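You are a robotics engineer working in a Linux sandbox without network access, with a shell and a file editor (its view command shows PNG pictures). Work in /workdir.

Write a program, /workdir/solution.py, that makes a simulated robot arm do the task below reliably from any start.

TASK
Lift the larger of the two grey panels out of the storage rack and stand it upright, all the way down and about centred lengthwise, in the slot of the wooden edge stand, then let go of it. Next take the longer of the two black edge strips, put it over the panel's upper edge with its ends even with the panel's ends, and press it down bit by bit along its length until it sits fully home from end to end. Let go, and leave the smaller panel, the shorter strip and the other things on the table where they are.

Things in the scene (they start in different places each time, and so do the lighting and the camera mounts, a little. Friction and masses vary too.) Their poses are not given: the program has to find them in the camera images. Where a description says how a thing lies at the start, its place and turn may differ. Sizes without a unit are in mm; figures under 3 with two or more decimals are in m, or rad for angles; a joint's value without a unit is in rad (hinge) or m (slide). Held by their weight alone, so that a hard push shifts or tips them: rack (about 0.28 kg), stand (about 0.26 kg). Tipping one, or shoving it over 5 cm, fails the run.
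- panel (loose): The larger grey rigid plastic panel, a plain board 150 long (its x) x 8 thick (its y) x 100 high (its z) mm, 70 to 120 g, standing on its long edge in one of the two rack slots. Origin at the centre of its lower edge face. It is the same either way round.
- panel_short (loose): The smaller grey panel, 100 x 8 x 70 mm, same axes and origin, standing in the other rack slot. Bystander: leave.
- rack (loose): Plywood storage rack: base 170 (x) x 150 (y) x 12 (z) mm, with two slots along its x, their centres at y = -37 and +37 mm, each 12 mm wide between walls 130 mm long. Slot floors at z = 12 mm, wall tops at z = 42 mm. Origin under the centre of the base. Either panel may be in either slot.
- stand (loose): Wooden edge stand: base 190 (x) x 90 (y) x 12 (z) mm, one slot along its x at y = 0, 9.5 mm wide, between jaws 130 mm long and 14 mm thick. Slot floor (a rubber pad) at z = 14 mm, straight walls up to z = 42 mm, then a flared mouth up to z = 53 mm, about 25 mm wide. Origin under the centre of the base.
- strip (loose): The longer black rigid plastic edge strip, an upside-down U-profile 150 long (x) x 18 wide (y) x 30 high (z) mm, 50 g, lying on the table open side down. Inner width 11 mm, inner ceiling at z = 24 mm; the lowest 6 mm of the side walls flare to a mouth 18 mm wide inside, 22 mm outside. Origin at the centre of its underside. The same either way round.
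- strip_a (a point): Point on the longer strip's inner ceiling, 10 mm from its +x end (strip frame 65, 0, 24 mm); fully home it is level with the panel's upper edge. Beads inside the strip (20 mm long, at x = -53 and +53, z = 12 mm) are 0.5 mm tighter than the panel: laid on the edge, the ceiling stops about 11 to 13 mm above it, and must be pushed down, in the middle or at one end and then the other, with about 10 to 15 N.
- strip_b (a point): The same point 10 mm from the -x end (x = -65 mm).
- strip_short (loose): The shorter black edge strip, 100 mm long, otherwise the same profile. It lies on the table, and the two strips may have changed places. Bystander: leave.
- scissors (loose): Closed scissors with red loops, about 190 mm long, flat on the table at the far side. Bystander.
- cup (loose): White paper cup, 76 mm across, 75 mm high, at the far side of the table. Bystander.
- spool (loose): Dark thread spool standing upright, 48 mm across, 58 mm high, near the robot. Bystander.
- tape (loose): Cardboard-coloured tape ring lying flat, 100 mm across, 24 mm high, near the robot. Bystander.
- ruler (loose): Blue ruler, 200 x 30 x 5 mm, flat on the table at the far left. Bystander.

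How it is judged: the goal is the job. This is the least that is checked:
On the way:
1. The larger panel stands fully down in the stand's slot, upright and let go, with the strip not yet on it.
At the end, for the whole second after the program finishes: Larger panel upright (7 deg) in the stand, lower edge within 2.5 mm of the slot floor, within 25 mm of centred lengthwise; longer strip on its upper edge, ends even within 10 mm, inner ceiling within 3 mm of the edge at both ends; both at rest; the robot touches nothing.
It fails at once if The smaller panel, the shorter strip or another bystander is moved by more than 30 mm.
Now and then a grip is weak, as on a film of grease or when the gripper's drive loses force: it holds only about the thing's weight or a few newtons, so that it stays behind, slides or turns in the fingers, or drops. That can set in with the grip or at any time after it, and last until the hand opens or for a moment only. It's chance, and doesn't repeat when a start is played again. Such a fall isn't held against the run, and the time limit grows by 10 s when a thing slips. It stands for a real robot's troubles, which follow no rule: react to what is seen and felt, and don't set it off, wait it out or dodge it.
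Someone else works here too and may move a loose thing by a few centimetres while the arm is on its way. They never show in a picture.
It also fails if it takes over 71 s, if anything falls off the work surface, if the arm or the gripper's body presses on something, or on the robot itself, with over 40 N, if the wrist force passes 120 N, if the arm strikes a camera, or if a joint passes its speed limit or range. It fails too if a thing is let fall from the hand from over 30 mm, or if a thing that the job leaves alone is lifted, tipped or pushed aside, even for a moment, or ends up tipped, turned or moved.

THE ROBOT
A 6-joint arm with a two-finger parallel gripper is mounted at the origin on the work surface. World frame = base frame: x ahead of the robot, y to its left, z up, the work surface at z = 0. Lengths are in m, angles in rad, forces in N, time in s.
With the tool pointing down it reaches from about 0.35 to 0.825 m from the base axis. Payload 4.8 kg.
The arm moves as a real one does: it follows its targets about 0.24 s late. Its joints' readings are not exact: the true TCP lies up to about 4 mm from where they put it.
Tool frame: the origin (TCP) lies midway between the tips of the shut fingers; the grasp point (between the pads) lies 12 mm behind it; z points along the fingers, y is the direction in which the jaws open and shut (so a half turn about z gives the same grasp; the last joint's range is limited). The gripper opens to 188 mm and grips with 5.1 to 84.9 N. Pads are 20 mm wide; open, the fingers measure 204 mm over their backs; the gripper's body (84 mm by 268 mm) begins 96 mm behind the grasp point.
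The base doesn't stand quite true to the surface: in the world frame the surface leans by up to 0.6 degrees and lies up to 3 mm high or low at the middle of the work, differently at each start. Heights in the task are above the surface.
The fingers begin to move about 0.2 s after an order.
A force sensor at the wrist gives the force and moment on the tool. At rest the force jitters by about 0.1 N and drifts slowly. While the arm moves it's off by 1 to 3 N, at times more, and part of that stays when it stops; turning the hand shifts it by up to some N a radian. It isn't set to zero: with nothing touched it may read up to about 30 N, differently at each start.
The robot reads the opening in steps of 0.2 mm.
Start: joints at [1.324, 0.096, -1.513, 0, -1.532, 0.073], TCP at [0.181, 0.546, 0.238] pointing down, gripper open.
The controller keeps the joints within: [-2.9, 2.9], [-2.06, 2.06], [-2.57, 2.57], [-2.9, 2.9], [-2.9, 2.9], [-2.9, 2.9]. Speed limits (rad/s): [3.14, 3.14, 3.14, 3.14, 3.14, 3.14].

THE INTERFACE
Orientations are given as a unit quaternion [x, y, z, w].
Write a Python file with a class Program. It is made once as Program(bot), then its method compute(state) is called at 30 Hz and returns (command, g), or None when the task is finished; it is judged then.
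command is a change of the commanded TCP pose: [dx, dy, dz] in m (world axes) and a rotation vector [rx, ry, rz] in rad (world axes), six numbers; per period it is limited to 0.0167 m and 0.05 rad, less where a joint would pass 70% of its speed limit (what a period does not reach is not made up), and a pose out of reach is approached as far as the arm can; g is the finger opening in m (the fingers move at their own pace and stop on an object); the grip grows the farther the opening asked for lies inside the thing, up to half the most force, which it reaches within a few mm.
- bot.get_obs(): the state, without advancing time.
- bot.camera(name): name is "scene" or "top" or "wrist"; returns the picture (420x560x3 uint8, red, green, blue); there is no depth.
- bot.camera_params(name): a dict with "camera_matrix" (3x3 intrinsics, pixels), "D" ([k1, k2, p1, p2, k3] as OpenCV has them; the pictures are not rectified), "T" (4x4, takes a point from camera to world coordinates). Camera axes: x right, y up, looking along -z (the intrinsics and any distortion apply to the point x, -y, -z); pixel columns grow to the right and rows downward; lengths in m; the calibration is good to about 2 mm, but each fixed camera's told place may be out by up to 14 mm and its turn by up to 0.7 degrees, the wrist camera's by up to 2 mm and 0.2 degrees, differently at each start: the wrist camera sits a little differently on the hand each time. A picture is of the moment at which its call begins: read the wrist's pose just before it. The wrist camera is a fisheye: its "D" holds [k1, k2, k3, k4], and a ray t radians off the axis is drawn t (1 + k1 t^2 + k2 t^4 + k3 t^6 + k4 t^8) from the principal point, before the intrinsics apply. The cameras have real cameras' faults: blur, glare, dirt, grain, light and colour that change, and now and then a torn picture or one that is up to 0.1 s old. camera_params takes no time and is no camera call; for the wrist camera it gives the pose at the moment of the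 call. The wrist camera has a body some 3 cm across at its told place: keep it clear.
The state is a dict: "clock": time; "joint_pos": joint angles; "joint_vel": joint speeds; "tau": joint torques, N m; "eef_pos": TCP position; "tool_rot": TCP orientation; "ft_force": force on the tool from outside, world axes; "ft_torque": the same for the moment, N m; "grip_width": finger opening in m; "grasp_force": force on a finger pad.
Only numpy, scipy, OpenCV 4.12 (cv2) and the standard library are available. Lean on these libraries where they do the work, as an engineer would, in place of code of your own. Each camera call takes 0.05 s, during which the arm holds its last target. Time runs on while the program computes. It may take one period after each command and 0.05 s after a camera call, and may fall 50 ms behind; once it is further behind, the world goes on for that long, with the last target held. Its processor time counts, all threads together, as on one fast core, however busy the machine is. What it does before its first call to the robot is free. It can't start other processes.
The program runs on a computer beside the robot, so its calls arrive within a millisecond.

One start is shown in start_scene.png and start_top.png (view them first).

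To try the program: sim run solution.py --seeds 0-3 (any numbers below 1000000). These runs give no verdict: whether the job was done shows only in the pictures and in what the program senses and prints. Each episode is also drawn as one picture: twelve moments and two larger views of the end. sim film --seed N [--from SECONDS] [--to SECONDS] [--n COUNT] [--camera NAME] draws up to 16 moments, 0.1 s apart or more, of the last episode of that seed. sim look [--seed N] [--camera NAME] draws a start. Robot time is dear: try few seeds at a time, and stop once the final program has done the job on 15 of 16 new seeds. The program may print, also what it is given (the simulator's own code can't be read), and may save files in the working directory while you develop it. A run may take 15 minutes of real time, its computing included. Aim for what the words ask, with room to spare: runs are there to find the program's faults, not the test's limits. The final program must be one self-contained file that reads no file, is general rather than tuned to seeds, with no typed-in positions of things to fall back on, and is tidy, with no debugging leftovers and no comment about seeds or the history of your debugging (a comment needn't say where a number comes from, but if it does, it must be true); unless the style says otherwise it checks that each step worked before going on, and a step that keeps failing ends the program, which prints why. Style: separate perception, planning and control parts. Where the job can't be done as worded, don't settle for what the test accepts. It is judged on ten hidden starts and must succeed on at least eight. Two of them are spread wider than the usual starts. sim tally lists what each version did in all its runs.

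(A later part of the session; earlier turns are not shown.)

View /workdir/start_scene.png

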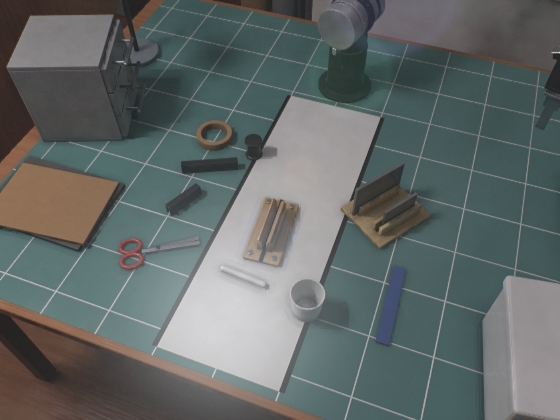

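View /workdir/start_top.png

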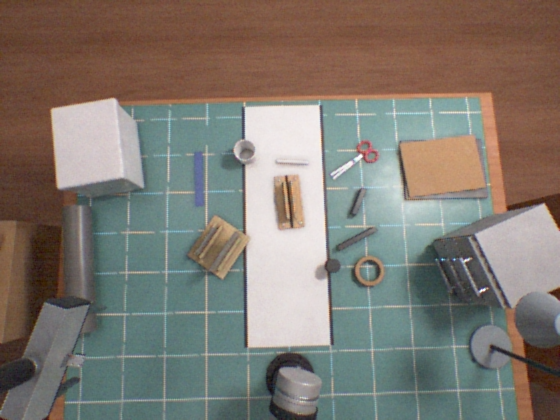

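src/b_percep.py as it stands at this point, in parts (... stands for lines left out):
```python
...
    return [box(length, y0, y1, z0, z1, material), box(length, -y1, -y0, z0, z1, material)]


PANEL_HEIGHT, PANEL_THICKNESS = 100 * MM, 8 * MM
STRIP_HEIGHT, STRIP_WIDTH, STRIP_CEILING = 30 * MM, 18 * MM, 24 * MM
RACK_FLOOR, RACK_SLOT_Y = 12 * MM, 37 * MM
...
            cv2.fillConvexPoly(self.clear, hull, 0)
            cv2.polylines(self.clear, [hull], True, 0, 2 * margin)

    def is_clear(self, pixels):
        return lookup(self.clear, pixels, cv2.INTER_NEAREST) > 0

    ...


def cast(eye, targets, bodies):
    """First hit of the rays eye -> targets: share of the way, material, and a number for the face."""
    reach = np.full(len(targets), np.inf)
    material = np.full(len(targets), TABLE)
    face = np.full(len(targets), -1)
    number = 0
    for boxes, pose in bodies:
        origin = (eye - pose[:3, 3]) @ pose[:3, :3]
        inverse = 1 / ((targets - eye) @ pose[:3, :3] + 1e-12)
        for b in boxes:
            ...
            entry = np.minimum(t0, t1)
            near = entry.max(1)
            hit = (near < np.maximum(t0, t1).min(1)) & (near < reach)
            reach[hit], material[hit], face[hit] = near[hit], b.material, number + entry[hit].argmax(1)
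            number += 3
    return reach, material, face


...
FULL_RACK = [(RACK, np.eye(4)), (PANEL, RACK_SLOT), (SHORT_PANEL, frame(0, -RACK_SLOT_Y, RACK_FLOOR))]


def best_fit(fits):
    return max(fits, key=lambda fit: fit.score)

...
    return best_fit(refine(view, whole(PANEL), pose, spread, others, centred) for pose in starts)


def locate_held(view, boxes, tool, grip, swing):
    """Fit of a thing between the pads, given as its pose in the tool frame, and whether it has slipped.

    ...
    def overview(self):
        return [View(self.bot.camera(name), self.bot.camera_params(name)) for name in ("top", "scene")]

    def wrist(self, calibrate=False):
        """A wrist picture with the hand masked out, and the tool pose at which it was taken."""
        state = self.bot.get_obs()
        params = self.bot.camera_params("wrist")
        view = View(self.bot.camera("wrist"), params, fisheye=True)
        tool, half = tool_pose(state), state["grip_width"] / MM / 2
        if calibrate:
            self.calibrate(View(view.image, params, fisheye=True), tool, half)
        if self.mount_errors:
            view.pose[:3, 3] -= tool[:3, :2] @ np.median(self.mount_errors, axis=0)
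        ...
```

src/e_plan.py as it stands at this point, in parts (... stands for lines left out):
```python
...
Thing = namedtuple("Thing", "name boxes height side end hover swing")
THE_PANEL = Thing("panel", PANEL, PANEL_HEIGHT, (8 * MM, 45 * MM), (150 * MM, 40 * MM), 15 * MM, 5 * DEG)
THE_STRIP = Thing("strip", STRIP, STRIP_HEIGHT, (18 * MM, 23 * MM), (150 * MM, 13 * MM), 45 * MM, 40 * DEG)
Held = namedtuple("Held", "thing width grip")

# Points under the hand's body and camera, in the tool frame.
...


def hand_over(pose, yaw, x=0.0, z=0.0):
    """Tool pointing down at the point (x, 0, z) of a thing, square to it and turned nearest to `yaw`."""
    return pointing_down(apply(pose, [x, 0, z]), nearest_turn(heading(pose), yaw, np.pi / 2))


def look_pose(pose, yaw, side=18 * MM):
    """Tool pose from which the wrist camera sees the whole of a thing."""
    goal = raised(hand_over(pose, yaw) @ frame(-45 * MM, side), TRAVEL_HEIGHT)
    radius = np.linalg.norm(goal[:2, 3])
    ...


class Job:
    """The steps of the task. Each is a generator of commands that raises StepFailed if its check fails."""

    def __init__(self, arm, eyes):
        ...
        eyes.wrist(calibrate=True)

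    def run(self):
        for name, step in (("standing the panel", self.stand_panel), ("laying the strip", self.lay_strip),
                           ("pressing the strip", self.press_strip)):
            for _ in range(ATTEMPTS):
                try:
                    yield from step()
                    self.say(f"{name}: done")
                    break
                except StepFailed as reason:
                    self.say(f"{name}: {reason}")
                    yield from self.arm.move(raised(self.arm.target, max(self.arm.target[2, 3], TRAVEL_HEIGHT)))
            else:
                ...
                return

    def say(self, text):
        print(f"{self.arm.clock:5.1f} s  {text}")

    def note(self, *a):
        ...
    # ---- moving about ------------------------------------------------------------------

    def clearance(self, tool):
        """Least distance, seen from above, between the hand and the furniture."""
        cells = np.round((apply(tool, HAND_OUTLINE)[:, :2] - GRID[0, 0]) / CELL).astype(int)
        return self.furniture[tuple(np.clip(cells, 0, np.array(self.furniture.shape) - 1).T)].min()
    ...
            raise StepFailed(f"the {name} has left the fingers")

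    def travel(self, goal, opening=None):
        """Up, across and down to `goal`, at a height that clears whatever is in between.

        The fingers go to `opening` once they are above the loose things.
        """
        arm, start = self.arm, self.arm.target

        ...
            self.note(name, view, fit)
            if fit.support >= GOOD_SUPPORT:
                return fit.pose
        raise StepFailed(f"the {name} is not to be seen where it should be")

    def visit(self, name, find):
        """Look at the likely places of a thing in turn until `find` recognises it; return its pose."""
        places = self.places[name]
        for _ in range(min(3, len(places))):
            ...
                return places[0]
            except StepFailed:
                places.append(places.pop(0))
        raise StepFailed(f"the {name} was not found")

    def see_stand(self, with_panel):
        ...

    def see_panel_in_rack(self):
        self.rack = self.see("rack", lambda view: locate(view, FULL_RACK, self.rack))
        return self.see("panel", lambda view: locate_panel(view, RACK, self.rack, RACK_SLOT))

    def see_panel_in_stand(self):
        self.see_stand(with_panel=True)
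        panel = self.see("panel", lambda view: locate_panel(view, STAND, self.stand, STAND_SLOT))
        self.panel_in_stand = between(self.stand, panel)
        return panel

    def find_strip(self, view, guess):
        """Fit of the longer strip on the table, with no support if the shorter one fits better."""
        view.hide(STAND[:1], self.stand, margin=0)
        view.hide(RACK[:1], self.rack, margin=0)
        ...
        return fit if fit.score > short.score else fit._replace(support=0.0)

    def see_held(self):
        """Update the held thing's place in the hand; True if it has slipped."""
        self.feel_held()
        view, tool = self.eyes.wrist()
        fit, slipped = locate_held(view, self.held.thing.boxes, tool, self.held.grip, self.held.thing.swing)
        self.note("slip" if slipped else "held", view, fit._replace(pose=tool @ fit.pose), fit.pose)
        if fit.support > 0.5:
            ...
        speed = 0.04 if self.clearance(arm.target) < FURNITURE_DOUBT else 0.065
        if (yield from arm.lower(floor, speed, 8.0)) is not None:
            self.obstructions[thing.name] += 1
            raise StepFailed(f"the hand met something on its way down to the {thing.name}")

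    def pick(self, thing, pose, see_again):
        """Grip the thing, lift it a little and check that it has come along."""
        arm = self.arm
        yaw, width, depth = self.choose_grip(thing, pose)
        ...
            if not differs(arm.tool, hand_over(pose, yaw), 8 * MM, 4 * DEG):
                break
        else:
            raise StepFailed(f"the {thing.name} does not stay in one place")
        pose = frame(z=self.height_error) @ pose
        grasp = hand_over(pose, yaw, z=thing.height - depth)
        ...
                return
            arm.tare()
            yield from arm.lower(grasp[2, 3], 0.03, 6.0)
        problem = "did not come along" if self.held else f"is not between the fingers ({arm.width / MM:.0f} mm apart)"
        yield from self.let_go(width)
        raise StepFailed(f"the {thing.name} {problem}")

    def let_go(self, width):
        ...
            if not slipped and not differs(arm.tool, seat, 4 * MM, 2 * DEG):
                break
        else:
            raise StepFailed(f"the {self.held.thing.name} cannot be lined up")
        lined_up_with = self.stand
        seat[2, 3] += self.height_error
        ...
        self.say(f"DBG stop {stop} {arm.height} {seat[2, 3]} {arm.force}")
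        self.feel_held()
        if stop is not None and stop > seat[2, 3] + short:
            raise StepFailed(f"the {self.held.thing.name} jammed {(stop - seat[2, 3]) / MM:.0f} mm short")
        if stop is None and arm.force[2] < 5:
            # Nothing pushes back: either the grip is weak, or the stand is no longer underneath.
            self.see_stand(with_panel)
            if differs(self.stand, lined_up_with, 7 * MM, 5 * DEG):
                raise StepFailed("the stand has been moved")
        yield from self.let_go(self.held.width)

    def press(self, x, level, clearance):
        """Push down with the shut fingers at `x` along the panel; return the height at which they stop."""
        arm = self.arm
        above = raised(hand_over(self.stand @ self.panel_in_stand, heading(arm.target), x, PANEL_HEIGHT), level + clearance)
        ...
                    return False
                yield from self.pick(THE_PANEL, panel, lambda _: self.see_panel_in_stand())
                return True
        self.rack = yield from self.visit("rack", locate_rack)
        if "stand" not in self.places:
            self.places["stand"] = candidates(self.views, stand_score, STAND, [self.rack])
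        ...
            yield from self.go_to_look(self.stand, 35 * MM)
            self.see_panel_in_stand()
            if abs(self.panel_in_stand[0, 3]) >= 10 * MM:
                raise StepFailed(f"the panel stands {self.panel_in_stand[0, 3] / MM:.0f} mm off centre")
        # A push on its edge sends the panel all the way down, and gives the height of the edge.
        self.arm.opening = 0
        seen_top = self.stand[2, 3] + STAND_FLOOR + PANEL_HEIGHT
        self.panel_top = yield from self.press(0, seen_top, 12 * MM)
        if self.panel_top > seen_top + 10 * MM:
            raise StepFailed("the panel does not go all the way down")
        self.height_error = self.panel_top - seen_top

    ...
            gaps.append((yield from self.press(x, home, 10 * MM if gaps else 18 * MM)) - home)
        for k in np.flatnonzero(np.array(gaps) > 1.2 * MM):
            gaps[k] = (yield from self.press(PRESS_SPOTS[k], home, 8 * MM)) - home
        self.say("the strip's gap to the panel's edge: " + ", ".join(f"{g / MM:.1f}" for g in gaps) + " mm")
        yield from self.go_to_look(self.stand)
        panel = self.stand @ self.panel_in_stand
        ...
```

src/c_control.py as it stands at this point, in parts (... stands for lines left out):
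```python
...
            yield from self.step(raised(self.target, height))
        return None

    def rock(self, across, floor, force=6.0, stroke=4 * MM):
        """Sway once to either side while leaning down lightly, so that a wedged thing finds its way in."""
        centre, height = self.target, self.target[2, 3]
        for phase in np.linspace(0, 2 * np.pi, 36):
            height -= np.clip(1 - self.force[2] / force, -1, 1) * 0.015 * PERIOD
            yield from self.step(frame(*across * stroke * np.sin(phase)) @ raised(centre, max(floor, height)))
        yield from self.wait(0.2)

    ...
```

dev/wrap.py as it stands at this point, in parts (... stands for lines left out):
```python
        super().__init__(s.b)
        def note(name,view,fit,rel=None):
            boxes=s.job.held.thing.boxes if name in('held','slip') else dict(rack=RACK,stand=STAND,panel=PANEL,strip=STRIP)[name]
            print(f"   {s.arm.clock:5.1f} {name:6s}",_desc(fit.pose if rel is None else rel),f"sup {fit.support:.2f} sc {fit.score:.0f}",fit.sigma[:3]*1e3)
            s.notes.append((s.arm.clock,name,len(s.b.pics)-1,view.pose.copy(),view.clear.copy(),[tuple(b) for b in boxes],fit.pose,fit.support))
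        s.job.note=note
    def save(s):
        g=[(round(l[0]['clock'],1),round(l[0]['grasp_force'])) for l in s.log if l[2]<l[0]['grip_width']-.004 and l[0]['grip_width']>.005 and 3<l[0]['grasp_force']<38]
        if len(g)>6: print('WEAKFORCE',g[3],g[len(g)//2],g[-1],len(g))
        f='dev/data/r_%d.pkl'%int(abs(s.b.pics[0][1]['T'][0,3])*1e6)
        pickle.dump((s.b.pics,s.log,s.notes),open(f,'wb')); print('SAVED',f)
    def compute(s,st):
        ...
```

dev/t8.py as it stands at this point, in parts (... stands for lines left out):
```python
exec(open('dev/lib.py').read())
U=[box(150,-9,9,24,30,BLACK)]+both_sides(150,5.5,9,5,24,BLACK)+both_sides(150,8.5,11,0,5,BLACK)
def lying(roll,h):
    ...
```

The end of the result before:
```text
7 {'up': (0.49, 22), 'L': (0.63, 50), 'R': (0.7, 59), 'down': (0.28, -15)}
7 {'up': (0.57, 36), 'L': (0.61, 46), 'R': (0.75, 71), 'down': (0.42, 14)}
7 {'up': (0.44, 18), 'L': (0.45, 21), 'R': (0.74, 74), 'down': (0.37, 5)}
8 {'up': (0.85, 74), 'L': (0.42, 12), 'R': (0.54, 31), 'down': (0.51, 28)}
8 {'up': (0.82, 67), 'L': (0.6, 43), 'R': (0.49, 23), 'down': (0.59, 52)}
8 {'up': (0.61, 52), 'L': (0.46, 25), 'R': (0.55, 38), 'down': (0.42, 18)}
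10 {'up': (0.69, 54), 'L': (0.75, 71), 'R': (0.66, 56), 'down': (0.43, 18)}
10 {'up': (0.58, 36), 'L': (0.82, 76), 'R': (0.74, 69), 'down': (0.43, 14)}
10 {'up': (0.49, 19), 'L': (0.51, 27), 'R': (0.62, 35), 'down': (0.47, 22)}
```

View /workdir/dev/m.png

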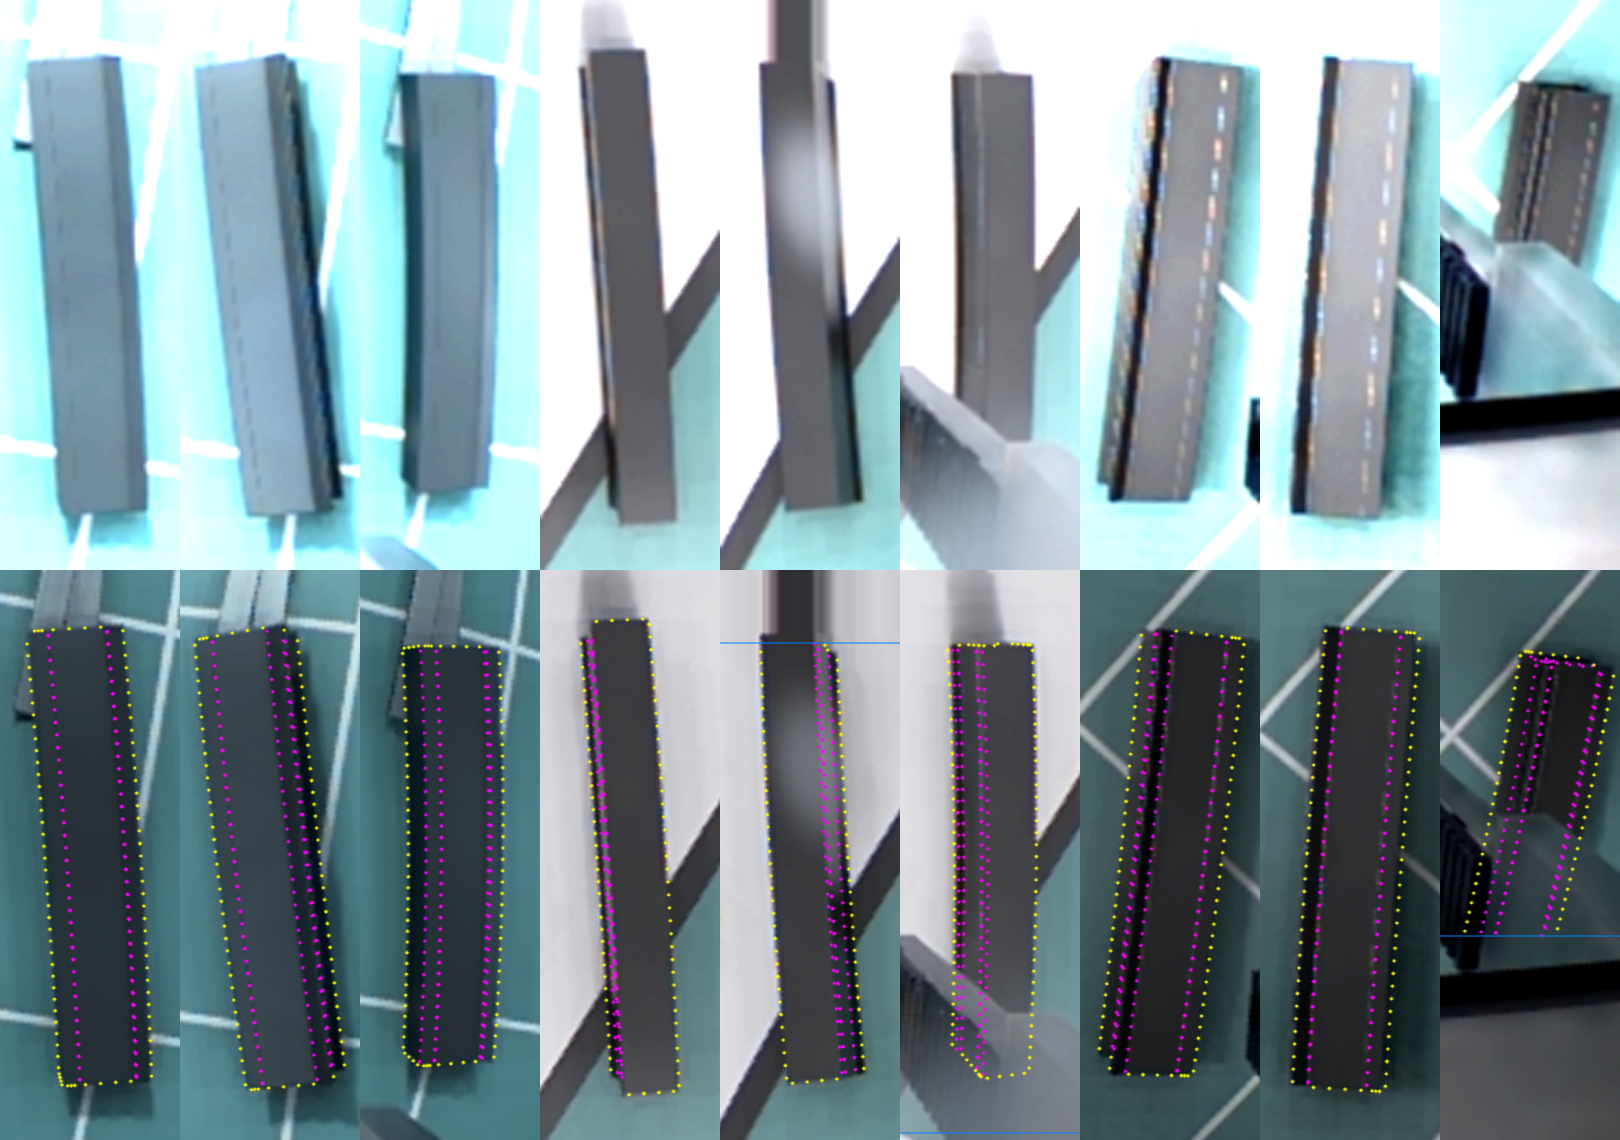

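```bash
cd /workdir; python3 - <<'E'
s=open('src/b_percep.py').read()
s=s.replace('''
CORNERS =''','''# With its channel, which only shows when it has fallen over.
HOLLOW_STRIP = ([box(150, -9, 9, 24, 30, BLACK)] + both_sides(150, 5.5, 9, 5, 30, BLACK)
                + both_sides(150, 8.5, 11, 0, 5, BLACK))

CORNERS =''')
s=s.replace('''and a number for the face."""''','''and a number for the plane hit."""''')
s=s.replace('''    number = 0
    for boxes, pose in bodies:
''','''    for number, (boxes, pose) in enumerate(bodies):
''')
s=s.replace('''            reach[hit], material[hit], face[hit] = near[hit], b.material, number + entry[hit].argmax(1)
            number += 3
''','''            planes = np.round(np.where(origin < b.low, b.low, b.high) * 1e4) * 3 + np.arange(3) + 1e5 * (number + 1)
            reach[hit], material[hit], face[hit] = near[hit], b.material, planes[entry[hit].argmax(1)]
''')
s=s.replace('''    def is_clear(self''','''    def without_lines(self):
        """The same view with thin bright lines, such as the mat's grid, wiped out."""
        view = View.__new__(View)
        view.__dict__.update(matrix=self.matrix, distortion=self.distortion, pose=self.pose, fisheye=self.fisheye,
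                             clear=self.clear, image=cv2.morphologyEx(self.image, cv2.MORPH_OPEN, np.ones((6, 6), np.uint8)))
        return view

    def is_clear(self''') if 0 else s
s=s.replace('''    def is_clear(self''','''    def wipe_lines(self):
        """Take thin bright lines, such as the mat's grid, out of the picture."""
        self.image = cv2.morphologyEx(self.image, cv2.MORPH_OPEN, np.ones((7, 7), np.uint8))
        for cached in ("features", "edge_fields"):
            self.__dict__.pop(cached, None)

    def is_clear(self''')
s=s.replace('''def locate_held(''','''def locate_fallen(view, models, guess):
    """Best fit of any of the models on the table within some 12 cm of `guess`."""
    turns = np.arange(-40, 41, 4) * DEG
    tiles = [guess @ frame(x, y) for x in (-0.08, 0, 0.08) for y in (-0.08, 0, 0.08)]
    fits = []
    for parts in models:
        matches = [search(view, parts, tile, (42 * MM, 42 * MM), turns, 3 * MM)[0] for tile in tiles]
        fits += [locate(view, parts, pose, (20 * MM, 12 * MM), 3 * DEG)
                 for pose, _ in sorted(matches, key=lambda match: -match[1])[:3]]
    return best_fit(fits)


def locate_held(''')
s=s.replace('''    def wrist(self, calibrate=False):''','''    def wrist(self):''')
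s=s.replace('''        if calibrate:
''','''        if len(self.mount_errors) < 3 and half > 35:
''')
s=s.replace('''def best_fit(''','''def lying(height, roll, rest):
    """Pose of a thing `height` tall, rolled about its length, with its middle `rest` above the origin."""
    return frame(z=rest, roll=roll) @ frame(z=-height / 2)


PANEL_FLAT = lying(PANEL_HEIGHT, 90 * DEG, 4 * MM)
STRIP_LIES = {"upright": np.eye(4), "on its left side": lying(STRIP_HEIGHT, -94 * DEG, 10 * MM),
              "on its right side": lying(STRIP_HEIGHT, 94 * DEG, 10 * MM),
              "upside down": lying(STRIP_HEIGHT, 180 * DEG, 15 * MM)}


def best_fit(''')
s=s.replace("PANEL_HEIGHT, PANEL_THICKNESS = 100 * MM, 8 * MM","LENGTH = 150 * MM               # of both the panel and the strip\nPANEL_HEIGHT, PANEL_THICKNESS = 100 * MM, 8 * MM")
open('src/b_percep.py','w').write(s)
E
cat > src/e_plan.py <<'E'
# ======================================================================================
# Planning
# ======================================================================================

LOOSE_HEIGHT = 0.122            # nothing loose stands higher than this
TRAVEL_HEIGHT = 0.17            # of the TCP: the hand and what it holds clear every loose thing
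HIGH_TRAVEL_HEIGHT = 0.3        # the same beside the furniture
FURNITURE_NEAR = 45 * MM        # nearer than this, the hand comes and goes from high up
FURNITURE_DOUBT = 0.12          # nearer than this, the hand feels its way down
LOOK_OPENING = 0.08
FOUND, TRACKED = 0.6, 0.5       # share of a model's edges that must show: at first sight, and after
PRESS_FORCE = 22.0
PRESS_SPOTS = (-55 * MM, 0.0, 55 * MM)
PICK_TILT = 30 * DEG            # a fallen thing is turned upright this much before, and the rest after, its pick
ATTEMPTS = 4

# `side_depth` and `end_depth`: how far the fingertips reach down over it in the two kinds of grip.
# `hover`: height above it of the last look. `play`: room left between it and the open fingers.
# `swing`: how far it may turn in a weak grip.
Thing = namedtuple("Thing", "name boxes height width side_depth end_depth hover play swing")
THE_PANEL = Thing("panel", PANEL, PANEL_HEIGHT, PANEL_THICKNESS, 45 * MM, 40 * MM, 15 * MM, 30 * MM, 5 * DEG)
THE_STRIP = Thing("strip", STRIP, STRIP_HEIGHT, STRIP_WIDTH, 23 * MM, 13 * MM, 45 * MM, 16 * MM, 40 * DEG)
Grasp = namedtuple("Grasp", "point turn width")     # TCP and tool orientation in the thing's frame
Held = namedtuple("Held", "thing width grip")       # grip: the thing's pose in the tool frame

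# Points around the hand's body and camera, in the tool frame.
HAND_OUTLINE = np.array([[x, y, -108] for x in (-42, 42) for y in np.linspace(-134, 134, 11)]
                        + [[82, -33, -202], [82, -3, -202]]) * MM


def azimuth(pose):
    return np.arctan2(pose[1, 3], pose[0, 3])


def wrist_turn(tool):
    """About how far the last joint is from the middle of its range."""
    return abs(nearest_turn(heading(tool) - azimuth(tool), 0, 2 * np.pi))


def is_upright(pose):
    return abs(pose[2, 2]) > 0.7


def hand_over(pose, yaw, x=0.0, z=0.0):
    """Tool pointing down at the point (x, 0, z) of a thing, square to it and turned nearest to `yaw`."""
    return pointing_down(apply(pose, [x, 0, z]), nearest_turn(heading(pose), yaw, np.pi / 2))


def outward_yaw(pose):
    """The tool's yaw along a thing that turns the last joint least."""
    return nearest_turn(heading(pose), azimuth(pose))


def look_pose(pose, yaw, side, back):
    """Tool pose from which the wrist camera sees the whole of a thing."""
    goal = raised(hand_over(pose, yaw) @ frame(-back, side), TRAVEL_HEIGHT)
    radius = np.linalg.norm(goal[:2, 3])
    goal[:2, 3] *= np.clip(radius, 0.37, 0.8) / radius
    return goal


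def grasp_pose(pose, grasp):
    """The tool pose of a grasp, with no regard to a slight lean of an upright thing."""
    level = frame(yaw=heading(pose)) if is_upright(pose) else pose
    tool = frame(*apply(pose, grasp.point))
    tool[:3, :3] = level[:3, :3] @ grasp.turn
    return tool


def differs(a, b, distance, angle):
    shift, turn = gap(a, b)
    return np.linalg.norm(shift[:2]) > distance or np.linalg.norm(turn) > angle


class Job:
    """The steps of the task. Each is a generator of commands that raises StepFailed if its check fails."""

    def __init__(self, arm, eyes):
        self.arm, self.eyes = arm, eyes
        self.held = None
        self.dropped_at = None          # where a thing left the fingers, until it is picked up again
        self.rack = self.stand = None
        self.panel_in_stand = None      # pose in the stand's frame, once it has been let go there
        self.panel_top = None           # height at which the shut fingers touch the standing panel
        self.height_error = 0.0         # touched height less seen height
        self.obstructions = Counter()   # for each thing, how often the hand was stopped short of it
        self.views = eyes.overview()
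        self.furniture = furniture_distance(self.views)
        self.places = {"rack": candidates(self.views, rack_score, RACK)}
        eyes.wrist()                    # the open fingers calibrate the wrist camera

    def run(self):
        steps = (("standing the panel", self.stand_panel, ATTEMPTS), ("laying the strip", self.lay_strip, ATTEMPTS),
                 ("pressing the strip", self.press_strip, 2), ("checking its ends", self.check_ends, 2))
        for name, step, attempts in steps:
            for _ in range(attempts):
                try:
                    yield from step()
                    self.say(f"{name}: done")
                    break
                except StepFailed as reason:
                    self.say(f"{name}: {reason}")
                    yield from self.arm.lift(max(self.arm.target[2, 3], TRAVEL_HEIGHT))
            else:
                self.say(f"giving up: {name} failed {attempts} times")
                return

    def say(self, text):
        print(f"{self.arm.clock:5.1f} s  {text}")

    # ---- moving about ------------------------------------------------------------------

    def clearance(self, tool):
        """Least distance, seen from above, between the hand and the furniture."""
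        cells = np.round((apply(tool, HAND_OUTLINE)[:, :2] - GRID[0, 0]) / CELL).astype(int)
        return self.furniture[tuple(np.clip(cells, 0, np.array(self.furniture.shape) - 1).T)].min()

    def feel_held(self):
        if self.held and self.arm.width < self.held.width - 4 * MM:
            name, pose = self.held.thing.name, self.arm.tool @ self.held.grip
            self.held, self.dropped_at = None, frame(*pose[:2, 3], self.rack[2, 3], heading(pose))
            raise StepFailed(f"the {name} has dropped from the fingers")

    def travel(self, goal, opening=None):
        """Up, across and down to `goal`, at a height that clears whatever is in between.

        The fingers go to `opening` once they are above the loose things.
        """
        arm, start = self.arm, self.arm.target

        def watch():
            self.feel_held()
            if opening is not None and arm.height > LOOSE_HEIGHT + 10 * MM:
                arm.opening = opening

        ends = (start, goal) if arm.synchronised else (goal,)
        tight = min(self.clearance(tool) for tool in ends) < FURNITURE_NEAR
        height = HIGH_TRAVEL_HEIGHT if tight else TRAVEL_HEIGHT
        route = [raised(start, height)] if start[2, 3] < height - 0.015 else []
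        if goal[2, 3] < height - 0.015:
            if tight or differs(start, goal, 0.12, 30 * DEG):
                route.append(raised(goal, height))
            elif goal[2, 3] < LOOSE_HEIGHT:
                route.append(raised(goal, LOOSE_HEIGHT + 15 * MM))
        yield from arm.move(*route, goal, watch=watch, acceleration=0.7 if self.held else 1.0)
        yield from arm.settle()

    def go_to_look(self, pose, side=18 * MM, height=TRAVEL_HEIGHT):
        yaw = heading(self.tool_for(pose)) if self.held else outward_yaw(pose)
        back = 85 * MM if self.held and not is_upright(self.held.grip) else 45 * MM
        goal = raised(look_pose(pose, yaw, side, back), height)
        if self.clearance(goal) < FURNITURE_NEAR:
            goal = raised(goal, HIGH_TRAVEL_HEIGHT)
        if differs(self.arm.target, goal, 5 * MM, 3 * DEG) or abs(self.arm.target[2, 3] - goal[2, 3]) > 5 * MM:
            yield from self.travel(goal, None if self.held else LOOK_OPENING)
        else:
            yield from self.arm.settle()

    # ---- looking -----------------------------------------------------------------------

    def picture(self):
        view, tool = self.eyes.wrist()
        if self.held:
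            view.hide(self.held.thing.boxes, tool @ self.held.grip, margin=4)
        return view

    def see(self, name, find, needed=TRACKED):
        """The pose that `find` gets from a wrist picture, or from a second one if the first fit is poor."""
        for _ in range(2):
            fit = find(self.picture())
            if fit.support >= needed:
                return fit.pose
        raise StepFailed(f"the {name} is not to be seen where it should be")

    def visit(self, name, find):
        """Look at the likely places of a thing in turn until `find` recognises it; return its pose."""
        places = self.places[name]
        for _ in range(3):
            yield from self.go_to_look(places[0])
            try:
                places[0] = self.see(name, lambda view: find(view, places[0]), FOUND)
                return places[0]
            except StepFailed:
                places.insert(3, places.pop(0))
        raise StepFailed(f"the {name} was not found")

    def see_stand(self):
        parts = whole(STAND) + ([] if self.panel_in_stand is None else [(PANEL, self.panel_in_stand)])
        self.stand = self.see("stand", lambda view: locate(view, parts, self.stand))

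    def see_panel_in_rack(self, _=None):
        self.rack = self.see("rack", lambda view: locate(view, FULL_RACK, self.rack))
        return self.see("panel", lambda view: locate_panel(view, RACK, self.rack, RACK_SLOT))

    def see_panel_in_stand(self, _=None):
        """Where the panel stands. If it shows poorly, it is taken to be where it was in the stand."""
        self.see_stand()
        fit = locate_panel(self.picture(), STAND, self.stand, STAND_SLOT)
        if fit.support >= FOUND:
            self.panel_in_stand = between(self.stand, fit.pose)
        return self.stand @ self.panel_in_stand

    def hide_holders(self, view):
        for boxes, pose in ((STAND, self.stand), (RACK, self.rack)):
            if pose is not None:
                view.hide(boxes[:1], pose, margin=1)

    def find_strip(self, view, guess):
        """Fit of the longer strip on the table, with no support if the shorter one fits better."""
        self.hide_holders(view)
        fit = locate(view, whole(STRIP), raised(guess, self.stand[2, 3]), turn=24 * DEG)
        short = locate(view, whole(SHORT_STRIP), fit.pose, (30 * MM, 3 * MM), 0)
        return fit if fit.score > short.score else fit._replace(support=0.0)

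    def tracker(self, thing, lie=np.eye(4)):
        """A function that sees again a thing lying as `lie`, if it has hardly moved sideways."""
        parts = [(HOLLOW_STRIP if thing is THE_STRIP and not is_upright(lie) else thing.boxes, lie)]

        def see_again(pose):
            guess = pose @ np.linalg.inv(lie)
            return self.see(thing.name, lambda view: locate(view, parts, guess, (50 * MM, 8 * MM), 6 * DEG)) @ lie
        return see_again

    def see_held(self):
        """Update the held thing's place in the hand; True if it has slipped."""
        self.feel_held()
        thing = self.held.thing
        view, tool = self.eyes.wrist()
        fit, slipped = locate_held(view, thing.boxes, tool, self.held.grip, thing.swing)
        if fit.support > TRACKED:
            self.held = self.held._replace(grip=fit.pose)
        if slipped:
            self.say(f"the {thing.name} has slipped in the fingers")
        return slipped

    # ---- picking up and setting down ---------------------------------------------------

    def choose_grasp(self, thing, pose):
        """On the sides, unless the hand only has room across the ends or the thing has fallen over."""
        if not is_upright(pose):
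            # The hand leans towards the thing's top, a corner of each pad at the table.
            up = np.sign(pose[2, 1])
            point = [0, 0 if thing is THE_PANEL else -6 * MM * up, thing.height - min(0.3 * thing.height, 8 * MM + 0.25 * (thing.height - STRIP_HEIGHT))]
            lean = frame(roll=-up * (np.pi / 2 - PICK_TILT))
            grasps = [Grasp(point, (lean @ pointing_down((0, 0, 0), s * up * np.pi / 2))[:3, :3], LENGTH) for s in (-1, 1)]
            return next(g for g in grasps if wrist_turn(grasp_pose(pose, g)) < 140 * DEG)

        def grasp(yaw, depth, width):
            return Grasp([0, 0, thing.height - depth], pointing_down((0, 0, 0), yaw - heading(pose))[:3, :3], width)

        def room(option):
            return min(self.clearance(grasp_pose(pose, option)), FURNITURE_DOUBT)

        yaw = outward_yaw(pose)
        side = grasp(yaw, thing.side_depth, thing.width)
        ends = [grasp(yaw + turn, thing.end_depth, LENGTH) for turn in (np.pi / 2, -np.pi / 2)]
        end = max((g for g in ends if wrist_turn(grasp_pose(pose, g)) < 150 * DEG),
                  key=lambda g: room(g) - 0.005 * wrist_turn(grasp_pose(pose, g)))
        by_ends = room(side) < 10 * MM and room(end) > room(side) + 20 * MM
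        if by_ends != (self.obstructions[thing.name] % 2 == 1):
            return end
        if thing is THE_STRIP:
            edge = apply(between(grasp_pose(pose, side), self.stand), np.outer(np.arange(-80, 81, 10), [MM, 0, 0]))
            if np.all(np.abs(edge[:, :2]) < (55 * MM, 147 * MM), axis=1).any():
                return grasp(yaw, 17 * MM, thing.width)     # keeps the hand's body above the standing panel
        return side

    def feel_down(self, thing, floor, to_table=False):
        """Lower the open fingers to `floor`, slowly enough to stop in time if the hand meets something."""
        arm = self.arm
        yield from arm.set_fingers(arm.opening)
        arm.tare()
        speed = 0.035 if to_table or self.clearance(arm.target) < FURNITURE_DOUBT else 0.065
        stop = yield from arm.lower(floor - (6 * MM if to_table else 0), speed, 8.0)
        if stop is None:
            return
        if not to_table or stop > floor + 6 * MM:
            self.obstructions[thing.name] += 1
            raise StepFailed(f"the hand met something on its way down to the {thing.name}")
        yield from arm.move(raised(arm.target, stop + 1.5 * MM))

    def pick(self, thing, pose, see_again):
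        """Grip the thing, lift it a little and check that it has come along."""
        arm = self.arm
        grasp = self.choose_grasp(thing, pose)
        for _ in range(ATTEMPTS):
            top = pose[2, 3] + thing.height if is_upright(pose) else STRIP_HEIGHT
            above = raised(grasp_pose(pose, grasp), top + (thing.hover if is_upright(pose) else THE_STRIP.hover))
            if above[2, 3] < LOOSE_HEIGHT and self.clearance(above) < FURNITURE_DOUBT:
                yield from self.travel(raised(above, TRAVEL_HEIGHT), grasp.width + thing.play)
                yield from self.feel_down(thing, above[2, 3])
                yield from arm.settle()
            else:
                yield from self.travel(above, grasp.width + thing.play)
            pose = see_again(pose)
            if not differs(arm.tool, grasp_pose(pose, grasp), 8 * MM, 4 * DEG):
                break
        else:
            raise StepFailed(f"the {thing.name} does not stay in one place")
        pose = frame(z=self.height_error) @ pose
        tool = grasp_pose(pose, grasp)
        yield from arm.move(raised(tool, arm.target[2, 3] - 5 * MM))
        yield from self.feel_down(thing, tool[2, 3], to_table=not is_upright(pose))
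        yield from arm.set_fingers(grasp.width - 8 * MM)
        problem = f"is not between the fingers, which are {arm.width / MM:.0f} mm apart"
        if abs(arm.width - grasp.width) < 3.5 * MM:
            grip, gripped_at = between(arm.tool, pose), arm.height
            grip[:3, :3] = grasp.turn.T
            grip[1, 3] = 0
            self.held = Held(thing, grasp.width, grip)
            yield from arm.move(raised(tool, gripped_at + (22 if thing is THE_PANEL else 13) * MM), acceleration=0.5)
            yield from arm.settle(4 * MM)
            if arm.width > grasp.width - 4 * MM and not self.see_held():
                self.dropped_at = None
                return
            problem = "did not come along"
            arm.tare()
            yield from arm.lower(gripped_at, 0.03, 6.0)
        yield from self.let_go(grasp.width)
        raise StepFailed(f"the {thing.name} {problem}")

    def let_go(self, width):
        self.held = None
        yield from self.arm.set_fingers(width + 18 * MM)

    def tool_for(self, goal):
        """The tool pose that puts the held thing upright at `goal`, either way round."""
        level = frame(*goal[:3, 3], heading(goal))
        tools = [level @ frame(yaw=turn) @ np.linalg.inv(self.held.grip) for turn in (0, np.pi)]
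        return min(tools, key=lambda t: wrist_turn(t) + 0.3 * np.linalg.norm(gap(self.arm.target, t)[1])
                   + (1.0 if self.clearance(t @ frame(z=-0.25)) < FURNITURE_NEAR else 0.0))

    def line_up(self, goal, entry):
        """Bring the held thing to `entry` above `goal`, a pose in the stand's frame; return its tool pose."""
        arm = self.arm
        self.see_held()
        for _ in range(ATTEMPTS):
            seat = self.tool_for(self.stand @ goal)
            above = raised(seat, seat[2, 3] + entry)
            turning = np.linalg.norm(gap(arm.target, above)[1]) > 15 * DEG
            route = [raised(above, max(arm.target[2, 3], above[2, 3] + 30 * MM))] if turning else []
            yield from arm.move(*route, above, watch=self.feel_held)
            yield from arm.settle()
            slipped = self.see_held()
            try:
                self.see_stand()
            except StepFailed:
                if is_upright(seat):    # a leaning hand may hide the stand from its own camera
                    raise
            seat = self.tool_for(self.stand @ goal)
            if not slipped and not differs(arm.tool, seat, 4 * MM, 2 * DEG):
                return frame(z=self.height_error) @ seat
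        raise StepFailed(f"the {self.held.thing.name} cannot be lined up")

    def set_down(self, goal, entry, beyond, force, short):
        """Lower the held thing to `goal` and let go of it.

        It is lined up `entry` above the goal and sent `beyond` it, until it pushes with `force`.
        It has jammed if it stops more than `short` above the goal.
        """
        arm = self.arm
        seat = yield from self.line_up(goal, entry)
        lined_up_with, floor, jammed = self.stand, seat[2, 3] - beyond, seat[2, 3] + short
        arm.tare()
        yield from arm.move(raised(seat, arm.target[2, 3] - 6 * MM))
        stop = yield from arm.lower(floor, 0.027, force)
        for stroke in (4 * MM, 6 * MM):
            if stop is not None and stop > jammed:
                yield from arm.rock(self.stand[:3, 1] * stroke, floor)
                stop = yield from arm.lower(floor, 0.027, force)
        self.feel_held()
        if stop is not None and stop > jammed:
            raise StepFailed(f"the {self.held.thing.name} jammed {(stop - seat[2, 3]) / MM:.0f} mm short")
        if stop is None and arm.force[2] < 5 and is_upright(seat):
            # Nothing pushes back: either the grip is weak, or the stand is no longer underneath.
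            self.see_stand()
            if differs(self.stand, lined_up_with, 7 * MM, 5 * DEG):
                raise StepFailed("the stand has been moved")
        yield from self.let_go(self.held.width)

    def press(self, x, level, clearance):
        """Push down with the shut fingers at `x` along the panel; return the height at which they stop."""
        arm = self.arm
        above = hand_over(self.stand @ self.panel_in_stand, heading(arm.target), x, PANEL_HEIGHT)
        yield from arm.move(raised(above, level + clearance))
        yield from arm.settle(4 * MM)
        yield from arm.set_fingers(0)
        arm.tare()
        stop = yield from arm.lower(level - 12 * MM, 0.025, PRESS_FORCE)
        if stop is not None:
            yield from arm.lift(stop + 10 * MM)
        return stop

    # ---- the panel ---------------------------------------------------------------------

    def find_dropped_panel(self):
        """Its pose if it lies on the table; None if it has fallen into a slot."""
        yield from self.go_to_look(self.dropped_at, height=0.24)
        view = self.picture()
        in_slots = [locate_panel(view, boxes, pose, slot) if pose is not None else None
                    for boxes, pose, slot in ((RACK, self.rack, RACK_SLOT), (STAND, self.stand, STAND_SLOT))]
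        view.wipe_lines()
        flat = locate_fallen(view, [[(PANEL, PANEL_FLAT)]], self.dropped_at)
        fit = best_fit(f for f in in_slots + [flat] if f is not None)
        if fit.support < TRACKED:
            raise StepFailed("the dropped panel was not found")
        if fit is flat:
            # It has toppled about its lower edge, which is therefore the one nearer to where it fell.
            poses = [flat.pose @ frame(yaw=turn) @ PANEL_FLAT for turn in (0, np.pi)]
            return min(poses, key=lambda pose: np.linalg.norm(gap(pose, self.dropped_at)[0]))
        self.dropped_at = None
        self.panel_in_stand = between(self.stand, fit.pose) if fit is in_slots[1] else None
        return None

    def pick_panel(self):
        """Pick up the panel from wherever it is, unless it already stands centred in the stand."""
        pose = None if self.dropped_at is None else (yield from self.find_dropped_panel())
        if pose is not None:
            self.say("the panel lies flat")
            yield from self.pick(THE_PANEL, pose, self.tracker(THE_PANEL, PANEL_FLAT))
        elif self.panel_in_stand is not None:
            yield from self.go_to_look(self.stand, 35 * MM)
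            pose = self.see_panel_in_stand()
            if abs(self.panel_in_stand[0, 3]) < 10 * MM:
                return
            yield from self.pick(THE_PANEL, pose, self.see_panel_in_stand)
        else:
            self.rack = yield from self.visit("rack", locate_rack)
            if "stand" not in self.places:
                self.places["stand"] = candidates(self.views, stand_score, STAND, [self.rack])
            pose = self.see("panel", lambda view: locate_panel(view, RACK, self.rack, RACK_SLOT))
            yield from self.pick(THE_PANEL, pose, self.see_panel_in_rack)
        self.panel_in_stand = None

    def stand_panel(self):
        if not self.held:
            yield from self.pick_panel()
        if self.held:
            self.stand = yield from self.visit("stand", lambda view, guess: locate(view, whole(STAND), guess))
            yield from self.set_down(STAND_SLOT, STAND_TOP - STAND_FLOOR + 16 * MM, 10 * MM, 7.0, 20 * MM)
            self.panel_in_stand = STAND_SLOT
            yield from self.go_to_look(self.stand, 35 * MM)
            self.see_panel_in_stand()
            if abs(self.panel_in_stand[0, 3]) >= 10 * MM:
                raise StepFailed(f"the panel stands {self.panel_in_stand[0, 3] / MM:.0f} mm off centre")
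        # A push on its edge makes sure that the panel is all the way down, and gives the edge's height.
        self.arm.opening = 0
        seen_top = self.stand[2, 3] + STAND_FLOOR + PANEL_HEIGHT
        self.panel_top = yield from self.press(0, seen_top, 14 * MM)
        if self.panel_top is None:
            self.dropped_at, self.panel_in_stand = self.stand, None
            raise StepFailed("the panel is not in the stand")
        if self.panel_top > seen_top + 10 * MM:
            raise StepFailed("the panel does not go all the way down")
        self.height_error = self.panel_top - seen_top

    # ---- the strip ---------------------------------------------------------------------

    def strip_on_panel(self, view, gap_left):
        """Fit of the strip on the panel's edge, and how far its ends are from even."""
        panel = self.stand @ self.panel_in_stand
        guess = panel @ frame(z=PANEL_HEIGHT - STRIP_CEILING + gap_left)
        fit = locate(view, whole(STRIP), guess, (40 * MM, 3 * MM), 0)
        return fit, between(panel, fit.pose)[0, 3]

    def pick_dropped_strip(self):
        """Pick the strip up again, unless it has fallen just where it belongs."""
        yield from self.go_to_look(self.dropped_at, height=0.24)
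        view = self.picture()
        on_panel, uneven = self.strip_on_panel(view, 12 * MM)
        if on_panel.support > 0.7 and not differs(self.dropped_at, self.stand, 0.05, np.inf):
            if abs(uneven) > 12 * MM:
                yield from self.pick(THE_STRIP, on_panel.pose, self.tracker(THE_STRIP))
            return
        self.hide_holders(view)
        models = {lie: [(HOLLOW_STRIP, pose)] for lie, pose in STRIP_LIES.items()}
        place = locate_fallen(view, [models["upright"], models["on its left side"]], self.dropped_at).pose
        # Its open side only shows from that side, so it is looked at from both.
        scores = Counter()
        for side in (-55 * MM, 90 * MM):
            yield from self.go_to_look(place, side)
            view = self.picture()
            fits = {lie: locate(view, parts, place, (20 * MM, 15 * MM), 3 * DEG) for lie, parts in models.items()}
            scores.update({lie: fit.score for lie, fit in fits.items()})
        lie = max(scores, key=scores.get)
        if fits[lie].support < TRACKED:
            raise StepFailed("the dropped strip was not found")
        self.say(f"the strip lies {lie}")
        if lie == "upside down":
            raise StepFailed("the strip cannot be turned over")
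        yield from self.pick(THE_STRIP, fits[lie].pose @ STRIP_LIES[lie], self.tracker(THE_STRIP, STRIP_LIES[lie]))

    def lay_strip(self):
        if self.dropped_at is not None:
            yield from self.pick_dropped_strip()
        elif not self.held:
            if "strip" not in self.places:
                self.places["strip"] = candidates(self.views, strip_score, STRIP, [self.rack, self.stand])
            pose = yield from self.visit("strip", self.find_strip)
            yield from self.pick(THE_STRIP, pose, self.tracker(THE_STRIP))
        if self.held:
            yield from self.go_to_look(self.stand, 28 * MM)
            self.see_panel_in_stand()
            # It is only pushed into its beads here, and less far if the fingers are at its ends.
            gap_left = 5 * MM if self.held.width < LENGTH else 9 * MM
            home = self.panel_in_stand @ frame(z=PANEL_HEIGHT - STRIP_CEILING)
            yield from self.set_down(home, STRIP_CEILING + 16 * MM, -gap_left, 18.0, 17 * MM)

    def press_strip(self):
        """Press at one end, in the middle and at the other end, then again wherever a gap was left."""
        home = self.panel_top + STRIP_HEIGHT - STRIP_CEILING
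        yield from self.arm.lift(max(self.arm.target[2, 3], home + 28 * MM))
        if not is_upright(self.arm.target):
            yield from self.go_to_look(self.stand)
            self.see_stand()
        yield from self.arm.set_fingers(0)
        gaps = {}
        for x in PRESS_SPOTS * 2:
            if gaps.get(x, np.inf) > 1.2 * MM:
                stop = yield from self.press(x, home, 10 * MM if gaps else 19 * MM)
                if stop is None or stop < home - 3.5 * MM:
                    raise StepFailed("the strip is not on the panel")
                gaps[x] = stop - home
        if max(gaps.values()) > 2 * MM:
            raise StepFailed(f"the strip stays {max(gaps.values()) / MM:.1f} mm short of home")
        self.say("gaps under the strip: " + ", ".join(f"{g / MM:.1f}" for g in gaps.values()) + " mm")

    def check_ends(self):
        """Look whether the ends are even; if not, even them by squeezing strip and panel together."""
        arm = self.arm
        yield from self.go_to_look(self.stand)
        self.see_stand()
        fit, uneven = self.strip_on_panel(self.picture(), 0)
        if fit.support < TRACKED:
            raise StepFailed("the strip is not to be seen on the panel")
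        self.say(f"the ends are {abs(uneven) / MM:.1f} mm from even")
        if abs(uneven) > 7 * MM:
            panel = self.stand @ self.panel_in_stand
            tools = [hand_over(panel, heading(panel) + turn, uneven / 2, 65 * MM) for turn in (np.pi / 2, -np.pi / 2)]
            tool = min(tools, key=wrist_turn)
            yield from self.travel(raised(tool, self.panel_top + 20 * MM), 0.186)
            yield from self.feel_down(THE_STRIP, tool[2, 3])
            yield from arm.set_fingers(LENGTH - 8 * MM)
            yield from self.let_go(LENGTH)
            raise StepFailed("they were uneven and have been squeezed")


class Program:
    def __init__(self, bot):
        self.arm = Arm(bot.get_obs())
        self.job = Job(self.arm, Eyes(bot))
        self.commands = self.job.run()

    def compute(self, state):
        self.arm.update(state)
        command = next(self.commands, None)
        return None if command is None else (command, self.arm.opening)
E
python3 - <<'E'
s=open('/workdir/src/e_plan.py').read()
s=s.replace('''            point = [0, 0 if thing is THE_PANEL else -6 * MM * up, thing.height - min(0.3 * thing.height, 8 * MM + 0.25 * (thing.height - STRIP_HEIGHT))]
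''','''            point = np.array([0, up, 70] if thing is THE_PANEL else [0, -5 * up, 22]) * MM
''')
open('/workdir/src/e_plan.py','w').write(s)
s=open('/workdir/src/c_control.py').read()
s=s.replace("def rock(self, across, floor, force=6.0, stroke=4 * MM):","def rock(self, stroke, floor, force=6.0):").replace("frame(*across * stroke * np.sin(phase))","frame(*stroke * np.sin(phase))")
open('/workdir/src/c_control.py','w').write(s)
E
cat > dev/wrap.py <<'E'


import pickle
np.set_printoptions(precision=2,suppress=True,linewidth=200)
def _desc(T): return np.r_[T[:3,3]*1e3,Rotation.from_matrix(T[:3,:3]).as_euler('ZYX',degrees=True)]
_P=Program; _me=None; _depth=0
class _Bot:
    def __init__(s,b): s.b=b; s.pics=[]
    def get_obs(s): return s.b.get_obs()
    def camera_params(s,n): return s.b.camera_params(n)
    def camera(s,n):
        o=s.b.get_obs(); p=s.b.camera_params(n); im=s.b.camera(n); s.pics.append((n,p,im,o)); return im
def _note(name,view,boxes,pose,fit,shown):
    s=_me
    print(f"   {s.arm.clock:5.1f} {name:6s}",_desc(shown),f"sup {fit.support:.2f} sc {fit.score:.0f}",fit.sigma[:3]*1e3)
    s.notes.append((s.arm.clock,name,len(s.b.pics)-1,view.pose.copy(),view.clear.copy(),[tuple(b) for b in boxes],pose,fit.support))
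def _nm(b): return {id(RACK):'rack',id(STAND):'stand',id(PANEL):'panel',id(STRIP):'strip',id(SHORT_STRIP):'short',id(HOLLOW_STRIP):'hollow'}[id(b)]
def _spy(fn):
    def g(view,*a,**k):
        global _depth
        _depth+=1; r=fn(view,*a,**k); _depth-=1
        if _depth==0:
            n=fn.__name__
            if n=='locate': _note(_nm(a[0][0][0]),view,a[0][0][0],r.pose@a[0][0][1],r,r.pose@a[0][0][1])
            if n=='locate_fallen': _note('fallen',view,a[0][0][0][0],r.pose@a[0][0][0][1],r,r.pose)
            if n=='locate_rack': _note('rack',view,RACK,r.pose,r,r.pose)
            if n=='locate_panel': _note('panel',view,PANEL,r.pose,r,r.pose)
            if n=='locate_held': _note('slip' if r[1] else 'held',view,a[0],a[1]@r[0].pose,r[0],r[0].pose)
        return r
    return g
locate,locate_fallen,locate_rack,locate_panel,locate_held=map(_spy,(locate,locate_fallen,locate_rack,locate_panel,locate_held))
_lower=Arm.lower
def _l(s,floor,speed,limit):
    r=yield from _lower(s,floor,speed,limit)
    print(f"   {s.clock:5.1f} lower lim {limit} floor {floor*1e3:.1f} at {s.height*1e3:.1f} {'contact' if r else 'free'}",s.force); return r
Arm.lower=_l
_rock=Arm.rock
def _r(s,*a):
    print(f"   {s.clock:5.1f} ROCK"); yield from _rock(s,*a)
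Arm.rock=_r
class Program(_P):
    def __init__(s,bot):
        global _me
        s.b=_Bot(bot); s.log=[]; s.notes=[]; _me=s
        super().__init__(s.b)
    def save(s):
        g=[(round(l[0]['clock'],1),round(l[0]['grasp_force'])) for l in s.log if l[2]<l[0]['grip_width']-.004 and l[0]['grip_width']>.005 and 1<l[0]['grasp_force']<38]
        if len(g)>6: print('WEAKFORCE',g[3],g[len(g)//2],g[-1],len(g))
        q=np.array([l[0]['joint_pos'] for l in s.log]); print('JOINTS',q.min(0),q.max(0))
        f='dev/data/r_%d.pkl'%int(abs(s.b.pics[0][1]['T'][0,3])*1e6)
        pickle.dump((s.b.pics,s.log,s.notes),open(f,'wb')); print('SAVED',f)
    def compute(s,st):
        try: r=super().compute(st)
        except Exception:
            s.save(); raise
        if r is None or st['clock']>80: s.save(); return None
        s.log.append((st,s.arm.target,s.arm.opening,s.arm.force))
        if '_inject' in globals(): r=_inject(s,st,r)
        return r
E
cat > dev/inj_strip.py <<'E'

_st={'t':None}
_WHAT='strip'
def _inject(s,st,r):
    j=s.job
    if _st['t'] is None and j.held and j.held.thing.name==_WHAT and st['eef_pos'][2]>0.135:
        _st['t']=st['clock']; _st['w']=j.held.width; print('INJECT drop',st['clock'])
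    if _st['t'] and st['clock']<_st['t']+0.3: return r[0],_st['w']+0.003
    return r
E
sed "s/_WHAT='strip'/_WHAT='panel'/; s/st\['eef_pos'\]\[2\]>0.135/st['eef_pos'][1]<j.rack[1,3]-0.10/" dev/inj_strip.py > dev/inj_panel.py
cat > dev/brief.sh <<'E'
awk '/ sup /{ for(i=1;i<=NF;i++) if($i=="sup" && $2!="short" && ($(i+1)<0.68 || $2=="slip")) print; next } /SAVED|drawn|printed|lower lim|JOINTS|: done/{next} {print}' /workdir/dev/out.txt
E
cat > dev/t9.py <<'E'
exec(open('dev/lib.py').read()); exec(open('src/e_plan.py').read())
j=Job.__new__(Job)
for th,l in ((THE_PANEL,PANEL_FLAT),(THE_STRIP,STRIP_LIES['on its left side']),(THE_STRIP,STRIP_LIES['on its right side'])):
    p=frame(.5,0,0,0)@l; g=j.choose_grasp(th,p); T=grasp_pose(p,g)
    print('top dir',p[:3,2],'tcp',T[:3,3]*1e3,'z',T[:3,2],'x',T[:3,0])
E
python3 dev/t9.py; python3 dev/t8.py
```

```text
top dir [ 0. -1.  0.] tcp [500. -20.   5.] z [-0.    0.5  -0.87] x [ 0.   -0.87 -0.5 ]
top dir [ 0.    1.   -0.07] tcp [500.     6.63   4.52] z [ 0.   -0.56 -0.83] x [ 0.    0.83 -0.56]
top dir [ 0.   -1.   -0.07] tcp [500.    -6.63   4.52] z [-0.    0.56 -0.83] x [ 0.   -0.83 -0.56]
7 {'up': (0.55, 26), 'L': (0.57, 32), 'R': (0.79, 62), 'down': (0.28, -15)}
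7 {'up': (0.54, 25), 'L': (0.64, 43), 'R': (0.84, 72), 'down': (0.43, 15)}
7 {'up': (0.49, 22), 'L': (0.46, 21), 'R': (0.83, 78), 'down': (0.38, 8)}
8 {'up': (0.9, 66), 'L': (0.38, 4), 'R': (0.47, 16), 'down': (0.51, 27)}
8 {'up': (0.9, 63), 'L': (0.54, 28), 'R': (0.47, 16), 'down': (0.59, 52)}
8 {'up': (0.64, 49), 'L': (0.51, 32), 'R': (0.55, 31), 'down': (0.43, 20)}
10 {'up': (0.61, 35), 'L': (0.81, 68), 'R': (0.72, 58), 'down': (0.43, 17)}
10 {'up': (0.61, 34), 'L': (0.87, 69), 'R': (0.75, 59), 'down': (0.43, 14)}
10 {'up': (0.49, 16), 'L': (0.62, 38), 'R': (0.54, 20), 'down': (0.48, 20)}
```

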